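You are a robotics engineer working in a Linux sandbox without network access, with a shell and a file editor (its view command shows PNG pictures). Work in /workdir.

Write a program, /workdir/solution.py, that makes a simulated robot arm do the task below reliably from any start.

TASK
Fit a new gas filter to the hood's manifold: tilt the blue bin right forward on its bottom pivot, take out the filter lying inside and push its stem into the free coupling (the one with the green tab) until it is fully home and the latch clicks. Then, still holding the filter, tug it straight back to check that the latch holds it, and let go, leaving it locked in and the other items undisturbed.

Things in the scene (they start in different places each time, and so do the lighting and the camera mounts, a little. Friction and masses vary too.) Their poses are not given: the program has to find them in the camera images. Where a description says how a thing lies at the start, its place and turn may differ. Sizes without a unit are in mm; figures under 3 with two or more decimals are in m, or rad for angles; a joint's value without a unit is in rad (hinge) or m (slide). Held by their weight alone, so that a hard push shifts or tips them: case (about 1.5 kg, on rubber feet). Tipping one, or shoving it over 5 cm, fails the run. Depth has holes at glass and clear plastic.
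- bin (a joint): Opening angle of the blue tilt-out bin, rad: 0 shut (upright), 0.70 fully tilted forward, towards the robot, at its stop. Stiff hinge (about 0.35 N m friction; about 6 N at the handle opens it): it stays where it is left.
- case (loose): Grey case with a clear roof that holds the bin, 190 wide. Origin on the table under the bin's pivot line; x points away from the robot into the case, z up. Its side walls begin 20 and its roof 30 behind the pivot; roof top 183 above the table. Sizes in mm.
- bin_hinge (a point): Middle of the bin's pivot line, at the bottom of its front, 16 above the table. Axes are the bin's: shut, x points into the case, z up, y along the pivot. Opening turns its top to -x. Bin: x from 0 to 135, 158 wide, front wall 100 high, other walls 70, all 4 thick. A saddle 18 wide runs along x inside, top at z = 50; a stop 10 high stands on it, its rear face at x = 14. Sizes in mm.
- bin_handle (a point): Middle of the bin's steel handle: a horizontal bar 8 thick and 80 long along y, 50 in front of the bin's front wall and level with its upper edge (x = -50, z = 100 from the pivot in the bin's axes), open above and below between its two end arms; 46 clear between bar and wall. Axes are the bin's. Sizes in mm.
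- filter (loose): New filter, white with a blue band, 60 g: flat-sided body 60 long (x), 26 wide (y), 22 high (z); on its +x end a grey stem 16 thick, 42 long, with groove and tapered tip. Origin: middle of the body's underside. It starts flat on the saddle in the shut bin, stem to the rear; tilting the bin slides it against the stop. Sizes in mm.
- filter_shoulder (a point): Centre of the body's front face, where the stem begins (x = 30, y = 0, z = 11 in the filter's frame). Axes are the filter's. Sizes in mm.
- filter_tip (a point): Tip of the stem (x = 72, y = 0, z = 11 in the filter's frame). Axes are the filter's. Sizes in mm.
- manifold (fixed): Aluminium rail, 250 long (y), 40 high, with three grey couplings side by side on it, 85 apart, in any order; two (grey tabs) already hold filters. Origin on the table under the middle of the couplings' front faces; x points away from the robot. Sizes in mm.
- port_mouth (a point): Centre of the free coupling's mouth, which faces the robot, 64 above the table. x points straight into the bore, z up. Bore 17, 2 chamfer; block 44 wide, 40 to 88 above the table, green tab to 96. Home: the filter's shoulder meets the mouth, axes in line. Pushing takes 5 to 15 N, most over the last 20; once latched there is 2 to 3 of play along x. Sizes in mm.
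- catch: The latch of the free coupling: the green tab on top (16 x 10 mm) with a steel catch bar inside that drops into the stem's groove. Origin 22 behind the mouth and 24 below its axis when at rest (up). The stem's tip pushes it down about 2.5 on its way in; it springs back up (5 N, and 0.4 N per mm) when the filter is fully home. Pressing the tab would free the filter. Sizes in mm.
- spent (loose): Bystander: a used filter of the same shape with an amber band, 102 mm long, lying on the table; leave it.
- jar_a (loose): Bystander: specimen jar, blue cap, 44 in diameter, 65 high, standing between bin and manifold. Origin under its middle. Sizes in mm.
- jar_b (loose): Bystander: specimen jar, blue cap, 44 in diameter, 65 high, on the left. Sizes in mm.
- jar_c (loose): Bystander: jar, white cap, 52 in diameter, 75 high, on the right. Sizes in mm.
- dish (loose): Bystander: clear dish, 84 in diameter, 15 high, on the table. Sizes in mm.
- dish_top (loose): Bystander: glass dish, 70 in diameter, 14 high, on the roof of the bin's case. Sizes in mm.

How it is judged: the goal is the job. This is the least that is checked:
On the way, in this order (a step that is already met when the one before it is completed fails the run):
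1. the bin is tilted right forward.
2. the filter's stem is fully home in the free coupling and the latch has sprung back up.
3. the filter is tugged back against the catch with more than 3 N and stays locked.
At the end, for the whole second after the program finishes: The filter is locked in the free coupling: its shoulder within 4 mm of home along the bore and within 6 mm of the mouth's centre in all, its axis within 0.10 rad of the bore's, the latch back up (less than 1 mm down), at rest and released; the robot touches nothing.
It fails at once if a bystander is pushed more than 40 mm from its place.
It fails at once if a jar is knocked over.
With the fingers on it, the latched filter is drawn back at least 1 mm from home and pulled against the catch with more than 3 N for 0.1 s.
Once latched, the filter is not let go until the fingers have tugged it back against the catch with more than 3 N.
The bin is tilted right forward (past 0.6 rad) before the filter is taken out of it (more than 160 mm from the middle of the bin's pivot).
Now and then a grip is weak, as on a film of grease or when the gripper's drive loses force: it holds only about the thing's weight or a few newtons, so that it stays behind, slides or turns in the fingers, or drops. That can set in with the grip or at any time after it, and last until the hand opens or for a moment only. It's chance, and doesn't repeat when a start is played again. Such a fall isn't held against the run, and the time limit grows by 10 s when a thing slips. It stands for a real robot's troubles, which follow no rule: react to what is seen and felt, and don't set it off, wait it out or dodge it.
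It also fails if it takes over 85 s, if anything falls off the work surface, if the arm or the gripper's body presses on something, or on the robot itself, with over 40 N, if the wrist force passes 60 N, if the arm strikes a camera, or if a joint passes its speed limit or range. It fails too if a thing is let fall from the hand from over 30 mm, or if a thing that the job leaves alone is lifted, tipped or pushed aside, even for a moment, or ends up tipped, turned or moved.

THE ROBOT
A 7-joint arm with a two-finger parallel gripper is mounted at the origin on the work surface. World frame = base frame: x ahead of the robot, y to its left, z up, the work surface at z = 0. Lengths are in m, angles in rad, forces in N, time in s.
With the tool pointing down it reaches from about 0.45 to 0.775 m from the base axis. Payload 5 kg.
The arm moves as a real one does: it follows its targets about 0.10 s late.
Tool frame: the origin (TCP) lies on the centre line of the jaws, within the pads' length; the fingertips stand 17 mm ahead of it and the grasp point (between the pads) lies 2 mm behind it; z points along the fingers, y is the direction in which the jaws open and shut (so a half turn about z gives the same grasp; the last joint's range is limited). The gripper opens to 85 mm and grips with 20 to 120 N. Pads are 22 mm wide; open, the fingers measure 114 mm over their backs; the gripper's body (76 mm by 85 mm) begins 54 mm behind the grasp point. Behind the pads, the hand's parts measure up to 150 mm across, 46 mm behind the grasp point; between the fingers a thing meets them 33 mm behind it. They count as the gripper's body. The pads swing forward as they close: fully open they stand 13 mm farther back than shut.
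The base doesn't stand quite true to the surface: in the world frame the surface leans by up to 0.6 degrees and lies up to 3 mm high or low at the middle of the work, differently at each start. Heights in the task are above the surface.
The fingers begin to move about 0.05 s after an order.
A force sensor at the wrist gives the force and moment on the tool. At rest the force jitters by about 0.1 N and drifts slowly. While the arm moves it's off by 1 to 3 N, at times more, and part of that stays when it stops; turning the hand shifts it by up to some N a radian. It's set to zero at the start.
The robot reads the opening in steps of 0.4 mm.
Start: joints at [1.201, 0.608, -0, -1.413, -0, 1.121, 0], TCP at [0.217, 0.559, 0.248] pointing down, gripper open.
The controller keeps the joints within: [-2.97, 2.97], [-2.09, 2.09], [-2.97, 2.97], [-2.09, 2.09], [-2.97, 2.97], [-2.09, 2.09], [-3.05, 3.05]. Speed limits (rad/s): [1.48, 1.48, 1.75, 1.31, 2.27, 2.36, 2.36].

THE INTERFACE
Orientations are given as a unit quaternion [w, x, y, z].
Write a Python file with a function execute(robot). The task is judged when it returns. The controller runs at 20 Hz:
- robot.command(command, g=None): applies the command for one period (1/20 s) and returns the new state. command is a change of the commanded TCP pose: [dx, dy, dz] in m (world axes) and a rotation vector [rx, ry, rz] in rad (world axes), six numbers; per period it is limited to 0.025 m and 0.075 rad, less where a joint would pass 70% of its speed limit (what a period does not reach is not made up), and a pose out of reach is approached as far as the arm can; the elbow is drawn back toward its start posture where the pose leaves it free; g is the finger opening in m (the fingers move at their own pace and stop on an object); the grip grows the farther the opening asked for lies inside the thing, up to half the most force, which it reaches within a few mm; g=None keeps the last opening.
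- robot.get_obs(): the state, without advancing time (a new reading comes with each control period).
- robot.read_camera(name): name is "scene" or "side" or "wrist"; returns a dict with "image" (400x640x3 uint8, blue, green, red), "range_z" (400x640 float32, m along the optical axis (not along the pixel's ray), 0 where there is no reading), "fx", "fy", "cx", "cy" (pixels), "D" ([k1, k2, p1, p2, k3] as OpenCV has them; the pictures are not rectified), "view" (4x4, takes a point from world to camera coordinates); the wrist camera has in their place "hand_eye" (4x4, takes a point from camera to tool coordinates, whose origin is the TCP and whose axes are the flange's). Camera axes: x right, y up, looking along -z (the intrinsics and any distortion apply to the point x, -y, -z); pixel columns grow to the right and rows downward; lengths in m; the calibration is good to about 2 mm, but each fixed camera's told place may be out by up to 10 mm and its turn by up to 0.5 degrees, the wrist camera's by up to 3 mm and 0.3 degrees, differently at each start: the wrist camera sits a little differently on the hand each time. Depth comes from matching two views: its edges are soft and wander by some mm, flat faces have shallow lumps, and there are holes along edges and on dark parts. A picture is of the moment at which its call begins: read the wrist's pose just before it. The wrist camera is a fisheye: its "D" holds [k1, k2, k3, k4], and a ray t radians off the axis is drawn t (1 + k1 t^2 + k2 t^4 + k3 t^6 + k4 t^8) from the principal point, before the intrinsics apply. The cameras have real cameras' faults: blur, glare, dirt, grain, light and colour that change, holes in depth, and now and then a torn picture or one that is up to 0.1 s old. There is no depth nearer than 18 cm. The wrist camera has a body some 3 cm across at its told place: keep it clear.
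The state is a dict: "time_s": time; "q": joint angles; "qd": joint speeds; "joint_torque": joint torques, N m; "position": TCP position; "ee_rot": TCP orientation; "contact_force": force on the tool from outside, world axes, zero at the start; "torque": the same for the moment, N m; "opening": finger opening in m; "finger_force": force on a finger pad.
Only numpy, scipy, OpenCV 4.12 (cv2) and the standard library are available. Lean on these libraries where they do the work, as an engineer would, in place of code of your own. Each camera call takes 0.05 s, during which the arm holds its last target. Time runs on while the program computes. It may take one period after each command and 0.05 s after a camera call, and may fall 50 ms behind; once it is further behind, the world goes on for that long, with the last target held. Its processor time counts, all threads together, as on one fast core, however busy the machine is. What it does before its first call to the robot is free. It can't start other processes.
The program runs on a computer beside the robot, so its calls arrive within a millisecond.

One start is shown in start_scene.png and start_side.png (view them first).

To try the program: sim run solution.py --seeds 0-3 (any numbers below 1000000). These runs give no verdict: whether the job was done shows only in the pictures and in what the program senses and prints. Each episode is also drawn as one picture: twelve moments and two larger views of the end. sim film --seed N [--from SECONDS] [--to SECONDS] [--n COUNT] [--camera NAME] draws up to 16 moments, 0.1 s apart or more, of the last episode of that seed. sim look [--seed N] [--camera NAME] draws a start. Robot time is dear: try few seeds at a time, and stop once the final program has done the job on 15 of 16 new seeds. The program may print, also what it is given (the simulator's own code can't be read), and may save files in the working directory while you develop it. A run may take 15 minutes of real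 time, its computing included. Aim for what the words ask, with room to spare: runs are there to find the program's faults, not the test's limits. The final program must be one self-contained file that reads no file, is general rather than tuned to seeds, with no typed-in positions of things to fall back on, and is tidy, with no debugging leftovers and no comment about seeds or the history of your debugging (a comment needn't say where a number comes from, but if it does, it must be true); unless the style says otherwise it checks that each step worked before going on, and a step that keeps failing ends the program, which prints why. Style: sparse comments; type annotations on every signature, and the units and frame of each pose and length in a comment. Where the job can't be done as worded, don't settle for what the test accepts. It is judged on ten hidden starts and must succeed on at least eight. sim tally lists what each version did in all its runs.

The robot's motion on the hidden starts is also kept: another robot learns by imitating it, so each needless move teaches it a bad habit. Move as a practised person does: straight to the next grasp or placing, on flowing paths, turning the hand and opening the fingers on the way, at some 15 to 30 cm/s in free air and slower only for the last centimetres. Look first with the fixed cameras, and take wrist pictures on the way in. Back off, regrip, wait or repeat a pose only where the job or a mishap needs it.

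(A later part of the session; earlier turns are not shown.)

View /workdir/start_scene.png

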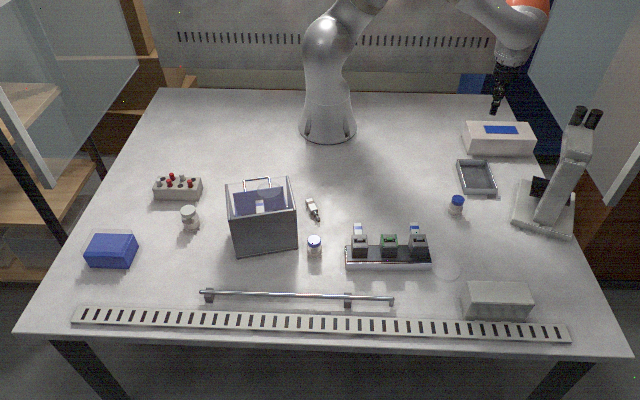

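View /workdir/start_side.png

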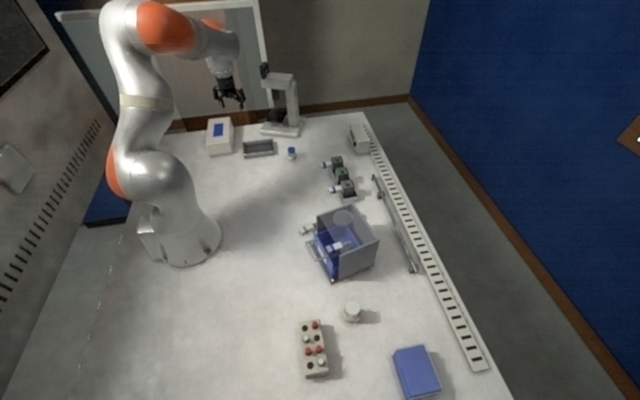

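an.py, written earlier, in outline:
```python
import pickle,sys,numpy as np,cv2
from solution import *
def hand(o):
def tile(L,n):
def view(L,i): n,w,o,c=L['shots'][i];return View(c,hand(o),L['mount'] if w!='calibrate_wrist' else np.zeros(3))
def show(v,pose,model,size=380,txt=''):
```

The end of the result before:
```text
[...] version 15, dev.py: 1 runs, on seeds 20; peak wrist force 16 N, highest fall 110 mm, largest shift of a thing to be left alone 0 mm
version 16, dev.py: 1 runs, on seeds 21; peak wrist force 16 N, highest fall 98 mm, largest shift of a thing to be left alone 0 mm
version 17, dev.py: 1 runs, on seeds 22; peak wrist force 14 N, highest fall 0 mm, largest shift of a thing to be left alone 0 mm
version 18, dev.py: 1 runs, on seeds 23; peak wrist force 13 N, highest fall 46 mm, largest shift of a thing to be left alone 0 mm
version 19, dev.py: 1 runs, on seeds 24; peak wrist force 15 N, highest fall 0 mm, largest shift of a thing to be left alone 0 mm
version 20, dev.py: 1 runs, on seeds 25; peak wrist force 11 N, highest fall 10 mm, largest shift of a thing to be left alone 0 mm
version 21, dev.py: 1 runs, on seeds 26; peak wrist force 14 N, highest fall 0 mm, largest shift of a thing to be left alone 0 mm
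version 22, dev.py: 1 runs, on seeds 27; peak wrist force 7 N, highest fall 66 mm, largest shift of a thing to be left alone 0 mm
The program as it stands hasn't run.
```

```bash
cd /workdir && cat h_turn.py h_push.py h_jolt.py; python3 an.py data/r22538133_5658.pkl pick | cut -c1-200 | tail -90; python3 -c "
from an import *
L=pickle.load(open('data/r22538133_5658.pkl','rb'));J=L['job']
for k in ('hinge','port','lying','grasp'):print(k,coords(J[k])*1000)"
```

View /workdir/pics/film_74_23.png

```text
_S=dict(n=0,on=0,done=False,g=0.085)
def _hack(s,c,g):
    if g is not None:_S['g']=g
    f=_sys._getframe();names=set()
    while f: names.add(f.f_code.co_name);f=f.f_back
    if not _S['done']:
        if _S['on'] or 'carry' in names: _S['n']+=1
        if _S['n']>22:
            _S['on']+=1
            if _S['g']>.03 or _S['on']>999: _S['done']=True
            else: return c,0.025992
    return c,_S['g']
Job.feeble=lambda s:False
_S=dict(n=0,on=0,done=False,g=0.085)
def _hack(s,c,g):
    if g is not None:_S['g']=g
    f=_sys._getframe();names=set()
    while f: names.add(f.f_code.co_name);f=f.f_back
    if not _S['done']:
        if _S['on'] or 'push' in names: _S['n']+=1
        if _S['n']>19:
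            _S['on']+=1
            if _S['g']>.03 or _S['on']>999: _S['done']=True
            else: return c,0.025992
    return c,_S['g']
Job.feeble=lambda s:False
_S=dict(n=0,on=0,done=False,g=0.085)
def _hack(s,c,g):
    if g is not None:_S['g']=g
    f=_sys._getframe();names=set()
    while f: names.add(f.f_code.co_name);f=f.f_back
    if not _S['done']:
        if _S['on'] or 'carry' in names: _S['n']+=1
        if _S['n']>24:
            _S['on']+=1
            if _S['g']>.03 or _S['on']>2: _S['done']=True
            else: return c,0.0261
    return c,_S['g']
Job.feeble=lambda s:False
mount [ 3.2 -0.2 -3.4]
calibrate_wrist 0.15 [ 215.5  556.5  251.7 1201.     0.    -0. ] d [-3.2  0.2  3.4 -0.  -0.   0. ] 0.84
sight_handle 2.25 [537.2 192.7  16.5 -62.3   0.   -0. ] d [ -0.1   5.    0.5 -10.1   0.   -0. ] 0.86
sight_handle 2.55 [537.4 193.   16.9 -63.2   0.   -0. ] d [ 0.2  0.4  0.4 -0.9  0.  -0. ] 0.89
sight_on_saddle 5.80 [ 533.4  190.4   93.5  -77.2 -700.     9. ] d [  2.5  -2.9   0.  -10.7   0.   -0. ] 0.87
sight_on_saddle 6.00 [ 533.4  190.4   93.5  -82.1 -699.9   12.2] d [  2.4  -2.8   0.  -14.4   0.   -0. ] 0.8
sight_slide 7.10 [ 525.7  190.8  102.7  -81.5 -699.7   11.4] d [-0.  0.  0. -0.  0. -0.] 1.0
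sight_held 9.35 [ 436.1 -190.   145.9 -105.3 1253.5   -1. ] d [-25.1   0.1   0.2   0.   -1.5   0. ] 0.16
sight_port 9.35 [ 542.4 -206.2   66.3 -142.7    0.    -0. ] d [ -2.7   0.    2.3 -37.7   0.   -0. ] 1.0
sight_held 9.76 [ 438.1 -193.8  117.8 -115.7  909.1   -0.3] d [-22.   0.   0.   0.  -0.   0.] 0.13
sight_port 9.76 [ 542.6 -205.8   66.4 -141.     0.    -0. ] d [ 0.1  0.4  0.1  1.7  0.  -0. ] 1.0
sight_held 10.22 [ 438.2 -191.3   93.7 -138.5  419.    -0.1] d [-23.6   0.1   0.1   0.   -1.    0. ] 0.13
sight_port 10.22 [ 542.6 -205.8   67.  -139.7    0.    -0. ] d [ 0.   0.   0.6  1.3  0.  -0. ] 1.0
sight_held 10.52 [ 450.  -192.6   93.6 3000.4 1463.3 3141.4] d [-18.2   0.1   0.3   0.   -1.7   0. ] 0.15
sight_port 10.52 [ 542.6 -205.9   67.3 -138.4    0.    -0. ] d [-0.  -0.1  0.2  1.3  0.  -0. ] 1.0
sight_held 10.82 [ 450.1 -192.7   94.2 3001.9 1463.6 3141.6] d [-18.2   0.1   0.4   0.   -2.    0. ] 0.16
sight_port 10.82 [ 542.5 -205.9   67.3 -138.8    0.    -0. ] d [-0.  -0.   0.1 -0.4  0.  -0. ] 1.0
sight_held 11.12 [ 437.5 -191.2   95.1 -138.4  558.1    0. ] d [-26.    0.1   0.2   0.   -1.9   0. ] 0.14
sight_port 11.12 [ 542.5 -205.9   67.2 -138.8    0.    -0. ] d [ 0.   0.  -0.1 -0.   0.  -0. ] 1.0
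sight_held 11.44 [ 437.5 -191.2   95.1 -138.8  558.1    0. ] d [-25.9   0.1   0.2   0.   -1.9   0. ] 0.13
sight_port 11.44 [ 542.5 -205.9   67.2 -138.8    0.    -0. ] d [-0.  0. -0.  0.  0. -0.] 1.0
sight_held 11.76 [ 444.3 -192.1   99.9 -138.8 1189.     0. ] d [-24.8   0.1   0.1   0.   -1.    0. ] 0.15
sight_port 11.76 [ 542.6 -205.9   67.2 -139.     0.    -0. ] d [ 0.  -0.   0.  -0.1  0.  -0. ] 1.0
sight_on_table 14.64 [ 376.6 -299.2   15.4 -697.3    0.     0. ] d [  0.    1.   -0.  -23.9   0.    0. ] 0.04
sight_on_table 14.69 [ 376.7 -299.2   15.4 -699.1    0.     0. ] d [  0.    1.1  -0.  -25.6   0.    0. ] 0.04
sight_on_table 14.74 [ 376.8 -299.1   15.4 -700.6    0.     0. ] d [  0.    1.2  -0.  -27.2   0.    0. ] 0.04
sight_on_table 14.79 [ 376.7 -299.1   15.4 -700.     0.     0. ] d [  0.    1.2  -0.  -26.5   0.    0. ] 0.04
sight_on_table 14.84 [ 376.7 -299.2   15.4 -700.3    0.     0. ] d [  0.    1.1  -0.  -26.9   0.    0. ] 0.04
sight_on_table 14.89 [ 376.7 -299.1   15.4 -701.4    0.     0. ] d [  0.    1.1  -0.  -27.9   0.    0. ] 0.04
sight_on_table 14.94 [ 376.7 -299.1   15.4 -701.6    0.     0. ] d [  0.    1.1  -0.  -28.2   0.    0. ] 0.04
sight_on_table 14.99 [ 376.7 -299.1   15.4 -701.4    0.     0. ] d [  0.    1.1  -0.  -28.    0.    0. ] 0.04
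sight_on_table 16.89 [ 491.5 -111.9   17.1 2506.5    0.    -0. ] d [  0.7  -3.2  -0.1 233.1   0.   -0. ] 0.6
sight_on_table 21.02 [ 491.6 -106.8   15.  2512.4    0.     0. ] d [ 2.9 -4.1 -0.1  5.9 -0.   0. ] 0.68
sight_on_table 21.32 [ 491.3 -106.4   14.9 2512.9    0.     0. ] d [ 0.4 -0.1 -0.1  0.5 -0.   0. ] 0.64
sight_on_table 22.38 [ 491.1 -106.1   14.5 2519.9   -0.     0. ] d [ 0.4 -0.2 -0.4  7.  -0.   0. ] 0.67
sight_on_table 22.43 [ 491.5 -106.5   14.2 2519.4   -0.     0.1] d [-0.5  0.1 -0.3 -0.5 -0.   0. ] 0.72
sight_on_table 23.38 [ 491.5 -106.6   13.9 2519.2   -0.1    0.1] d [-0.1  0.1 -0.3 -0.2 -0.   0. ] 0.71
sight_on_table 23.43 [ 491.7 -106.8   13.7 2516.9   -0.1    0.1] d [-0.3  0.1 -0.2 -2.3  0.   0. ] 0.7
sight_on_table 24.38 [ 491.9 -107.    13.4 2517.5   -0.1    0.1] d [-0.2  0.  -0.3  0.6 -0.   0. ] 0.68
sight_on_table 24.43 [ 492.1 -107.3   13.2 2515.8   -0.1    0.2] d [-0.3  0.1 -0.2 -1.7  0.   0. ] 0.71
pick 6.10 [ -30.2   -2.   106.3   -7.2 -363.1    4.7] lag [ 2.8 -0.2 -4.8] F [-0.4 -1.   0.3] M [-1.6 37.1  0.8] 48.1 0
pick 6.15 [ -28.8   -2.1  103.9   -8.1 -364.4    5.4] lag [ 2.7 -0.1 -5.5] F [-0.3 -0.9  1.2] M [-0.3 39.3  0.2] 48.1 0
pick 6.20 [ -27.3   -2.2  101.1   -8.8 -365.3    5.9] lag [ 2.6 -0.1 -5.5] F [ 0.  -0.7  0.7] M [ 1.8 40.   0.7] 48.1 0
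pick 6.25 [ -26.    -2.2   98.2   -9.4 -365.9    6.4] lag [ 2.7 -0.1 -5.9] F [-0.6 -0.7  0.7] M [ 1.  40.7 -0.5] 48.1 0
pick 6.30 [ -24.6   -2.3   95.1   -9.9 -366.5    6.8] lag [ 2.6 -0.1 -5.9] F [-0.4 -0.5  0.2] M [ 0.8 40.5  0.8] 48.1 0
pick 6.35 [ -23.2   -2.3   92.   -10.6 -367.     7.2] lag [ 2.5 -0.1 -5.7] F [ 0.4 -1.  -0.3] M [ 1.  39.8  0.9] 48.1 0
pick 6.40 [ -21.8   -2.4   89.   -11.2 -367.4    7.6] lag [ 2.7 -0.1 -5.9] F [-0.1 -0.9  0.8] M [ 1.6 39.9  1.2] 48.1 0
pick 6.45 [ -20.4   -2.4   85.9  -11.8 -368.     8. ] lag [ 2.6 -0.1 -5.9] F [-0.6 -0.3  0.7] M [ 0.6 39.8  1.2] 48.1 0
pick 6.50 [ -19.    -2.5   82.8  -12.4 -368.5    8.4] lag [ 2.8 -0.1 -6.2] F [-0.7 -0.6  0.5] M [ 1.4 39.6  0.2] 48.1 0
pick 6.55 [ -17.6   -2.5   79.7  -13.  -369.     8.9] lag [ 2.4 -0.1 -5.4] F [-0.7 -1.  -0.1] M [-0.4 40.5  2.7] 48.1 0
pick 6.60 [ -16.3   -2.6   76.8  -13.7 -369.5    9.3] lag [ 1.5 -0.1 -3.3] F [ 0.  -1.2 -0.5] M [ 0.9 39.3  0.3] 48.1 0
pick 6.90 [ -15.1   -2.6   74.1  -14.1 -369.9    9.6] lag [-1.1 -0.   1.5] F [ 0.  -0.7 -1. ] M [ 0.3 45.6  1.3] 24.8 59
pick 6.95 [ -15.6   -2.7   74.8  -14.2 -369.8    9.6] lag [-2.8  0.   3.5] F [ 0.7 -0.9 -1.6] M [ 0.1 42.6 -0.3] 24.8 59
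pick 7.00 [ -17.    -2.8   76.4  -14.3 -369.7    9.5] lag [-4.7  0.1  6. ] F [ 0.6 -0.6 -1.6] M [-2.2 44.3  0.9] 24.8 59
pick 7.05 [ -19.4   -2.8   79.3  -14.3 -369.7    9.4] lag [-6.8  0.1  8.5] F [ 1.1 -0.3 -2.2] M [-0.5 44.1 -1. ] 24.8 59
pick 7.10 [ -22.8   -2.8   83.5  -14.3 -369.7    9.4] lag [-7.7  0.1  9.5] F [ 0.4 -0.9 -1. ] M [ 0.8 44.4  0. ] 24.8 59
pick 21.43 [ -55.5 -283.4   47.8 2595.7  263.    66.3] lag [ 1.5 -0.7 -5.6] F [-0.7  0.6 -0.6] M [21.8 21.3 -2.6] 48.1 0
pick 21.48 [ -54.7 -283.7   44.9 2595.5  266.2   64.6] lag [ 1.5 -1.  -6.1] F [-0.4  1.1  0.4] M [22.9 21.  -4. ] 48.1 0
pick 21.52 [ -53.9 -284.2   41.8 2595.   270.    62.6] lag [ 1.4 -1.  -6.1] F [-0.2  0.4  0. ] M [19.7 21.4 -4.8] 48.1 0
pick 21.57 [ -53.1 -284.7   38.5 2594.8  273.2   61.1] lag [ 1.4 -1.  -6. ] F [-1.1  0.5 -0.8] M [21.5 21.7 -2.6] 48.1 0
pick 21.62 [ -52.4 -285.3   35.3 2594.4  276.5   59.5] lag [ 1.4 -1.  -5.9] F [-1.1  0.2 -0.1] M [21.6 22.  -3.5] 48.1 0
pick 21.68 [ -51.7 -285.8   32.2 2594.1  280.    57.9] lag [ 1.3 -1.  -5.8] F [-1.1  0.1 -0.1] M [20.9 20.9 -3.4] 48.1 0
pick 21.73 [ -50.9 -286.3   29.1 2593.8  283.7   56.1] lag [ 1.3 -0.9 -5.8] F [-0.7  0.5 -0.1] M [21.6 22.3 -3.7] 48.1 0
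pick 21.77 [ -50.2 -286.8   26.1 2593.5  287.4   54.4] lag [ 1.3 -0.9 -5.7] F [-0.3  0.6 -0.3] M [21.7 23.1 -4. ] 48.1 0
pick 21.82 [ -49.5 -287.3   23.  2593.1  291.1   52.6] lag [ 1.4 -1.  -6.3] F [-0.3  0.7 -0.3] M [20.8 22.9 -2.1] 48.1 0
pick 21.88 [ -48.9 -287.9   19.8 2592.6  295.    51. ] lag [ 1.6 -0.9 -6.4] F [-5.3 -3.9  4.2] M [-40.7  61.7 -32.3] 48.1 0
pick 21.93 [ -48.4 -288.9   16.4 2591.9  298.8   50.1] lag [ 1.7 -0.4 -5.6] F [-9.8 -9.   7.3] M [-101.4  101.6  -59.4] 48.1 0
pick 21.98 [ -48.1 -289.5   13.5 2591.4  302.5   48.9] lag [-0.3  0.7  2.9] F [-8.7 -2.4 -5.8] M [-10.7 151.9 -11.5] 48.1 0
pick 22.52 [ -52.9 -284.    36.4 2596.   274.9   60.2] lag [ 0.2 -0.3 -1.6] F [-0.8  0.8  0.6] M [21.8 21.4 -2.3] 48.1 0
pick 22.57 [ -52.8 -284.1   35.8 2596.1  275.5   59.8] lag [ 0.9 -0.8 -4.2] F [-1.2  0.9  1.1] M [21.7 20.1 -3.7] 48.1 0
pick 22.62 [ -52.3 -284.5   33.9 2596.1  277.1   58.9] lag [ 1.2 -1.1 -5.6] F [-1.   0.7  0.6] M [20.6 20.9 -3.6] 48.1 0
pick 22.68 [ -51.7 -285.1   31.  2596.5  279.6   57.7] lag [ 1.4 -1.2 -6.1] F [-1.1  0.6  0.5] M [21.8 21.9 -4.1] 48.1 0
pick 22.73 [ -50.9 -285.7   27.9 2596.7  283.1   56. ] lag [ 1.5 -1.3 -6.3] F [-0.9  0.7  0. ] M [21.4 21.7 -4. ] 48.1 0
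pick 22.77 [ -50.1 -286.4   24.6 2597.   286.9   54.1] lag [ 1.5 -1.3 -6.4] F [-1.   0.7  0. ] M [21.6 22.6 -2.7] 48.1 0
pick 22.82 [ -49.4 -287.2   21.2 2597.   291.4   52.1] lag [ 1.6 -1.2 -6.4] F [-4.4 -2.9  2.7] M [-25.9  53.3 -23.5] 48.1 0
pick 22.88 [ -48.9 -288.    17.7 2597.3  295.6   50.5] lag [ 1.9 -1.1 -6.3] F [-8.5 -0.9  1.8] M [  3.8 129.8  -3.6] 48.1 0
pick 22.93 [ -48.4 -288.7   14.3 2597.6  299.4   49. ] lag [ 1.9 -0.7 -4.8] F [-12.   -1.3   2.1] M [ -3.4 173.6  -1.9] 48.1 0
pick 22.98 [ -48.  -289.4   11.7 2597.9  302.2   48.1] lag [-0.4  0.6  2.6] F [-8.5 -2.5 -4.4] M [-22.5 149.5 -16.3] 48.1 0
pick 23.52 [ -52.9 -284.2   35.8 2602.4  272.7   60.2] lag [ 0.3 -0.3 -1.6] F [-0.7  0.6  0.7] M [21.  20.6 -2.9] 48.1 0
pick 23.57 [ -52.7 -284.3   35.1 2602.1  273.5   59.7] lag [ 0.9 -0.9 -4.2] F [-0.8  0.9  1.2] M [21.5 20.5 -3.4] 48.1 0
pick 23.62 [ -52.2 -284.7   33.3 2601.6  276.1   58.5] lag [ 1.2 -1.1 -5.6] F [-1.   1.6  1. ] M [20.3 21.6 -1.4] 48.1 0
pick 23.68 [ -51.6 -285.3   30.4 2600.9  279.6   56.9] lag [ 1.4 -1.3 -6. ] F [-0.9  0.9  0.1] M [21.6 22.6 -3.2] 48.1 0
pick 23.73 [ -50.8 -285.9   27.3 2600.   283.8   55. ] lag [ 1.5 -1.3 -6.3] F [-0.8  0.4 -0.4] M [23.2 24.  -4.2] 48.1 0
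pick 23.77 [ -50.  -286.6   24.  2599.2  288.2   53.1] lag [ 1.6 -1.3 -6.4] F [-0.5  0.6 -0.1] M [21.4 24.1 -3. ] 48.1 0
pick 23.82 [ -49.2 -287.4   20.6 2598.3  292.5   51.3] lag [ 1.7 -1.3 -6.4] F [-3.8 -3.1  2.5] M [-26.8  53.3 -22.4] 48.1 0
pick 23.88 [ -48.7 -288.3   17.2 2597.4  296.7   50. ] lag [ 2.  -1.1 -6.3] F [-9.8 -1.2  2.2] M [  5.3 145.3  -0.6] 48.1 0
pick 23.93 [ -48.2 -289.1   13.7 2596.7  300.6   48.7] lag [ 2.  -0.7 -4.7] F [-13.6  -2.2   2.2] M [ -9.2 191.9  -3.8] 48.1 0
pick 23.98 [ -47.9 -289.7   11.1 2596.3  303.5   47.8] lag [-0.3  0.6  2.6] F [-10.1  -4.1  -4.2] M [-31.5 166.4 -18.3] 48.1 0
hinge [537.4 193.   16.9 -63.2   0.   -0. ]
port [ 545.1 -206.5   64.  -105.     0.     0. ]
lying [ 492.1 -107.3   13.2 2515.8   -0.1    0.2]
grasp [ 23.    0.   11.9   0.  400.    0. ]
```

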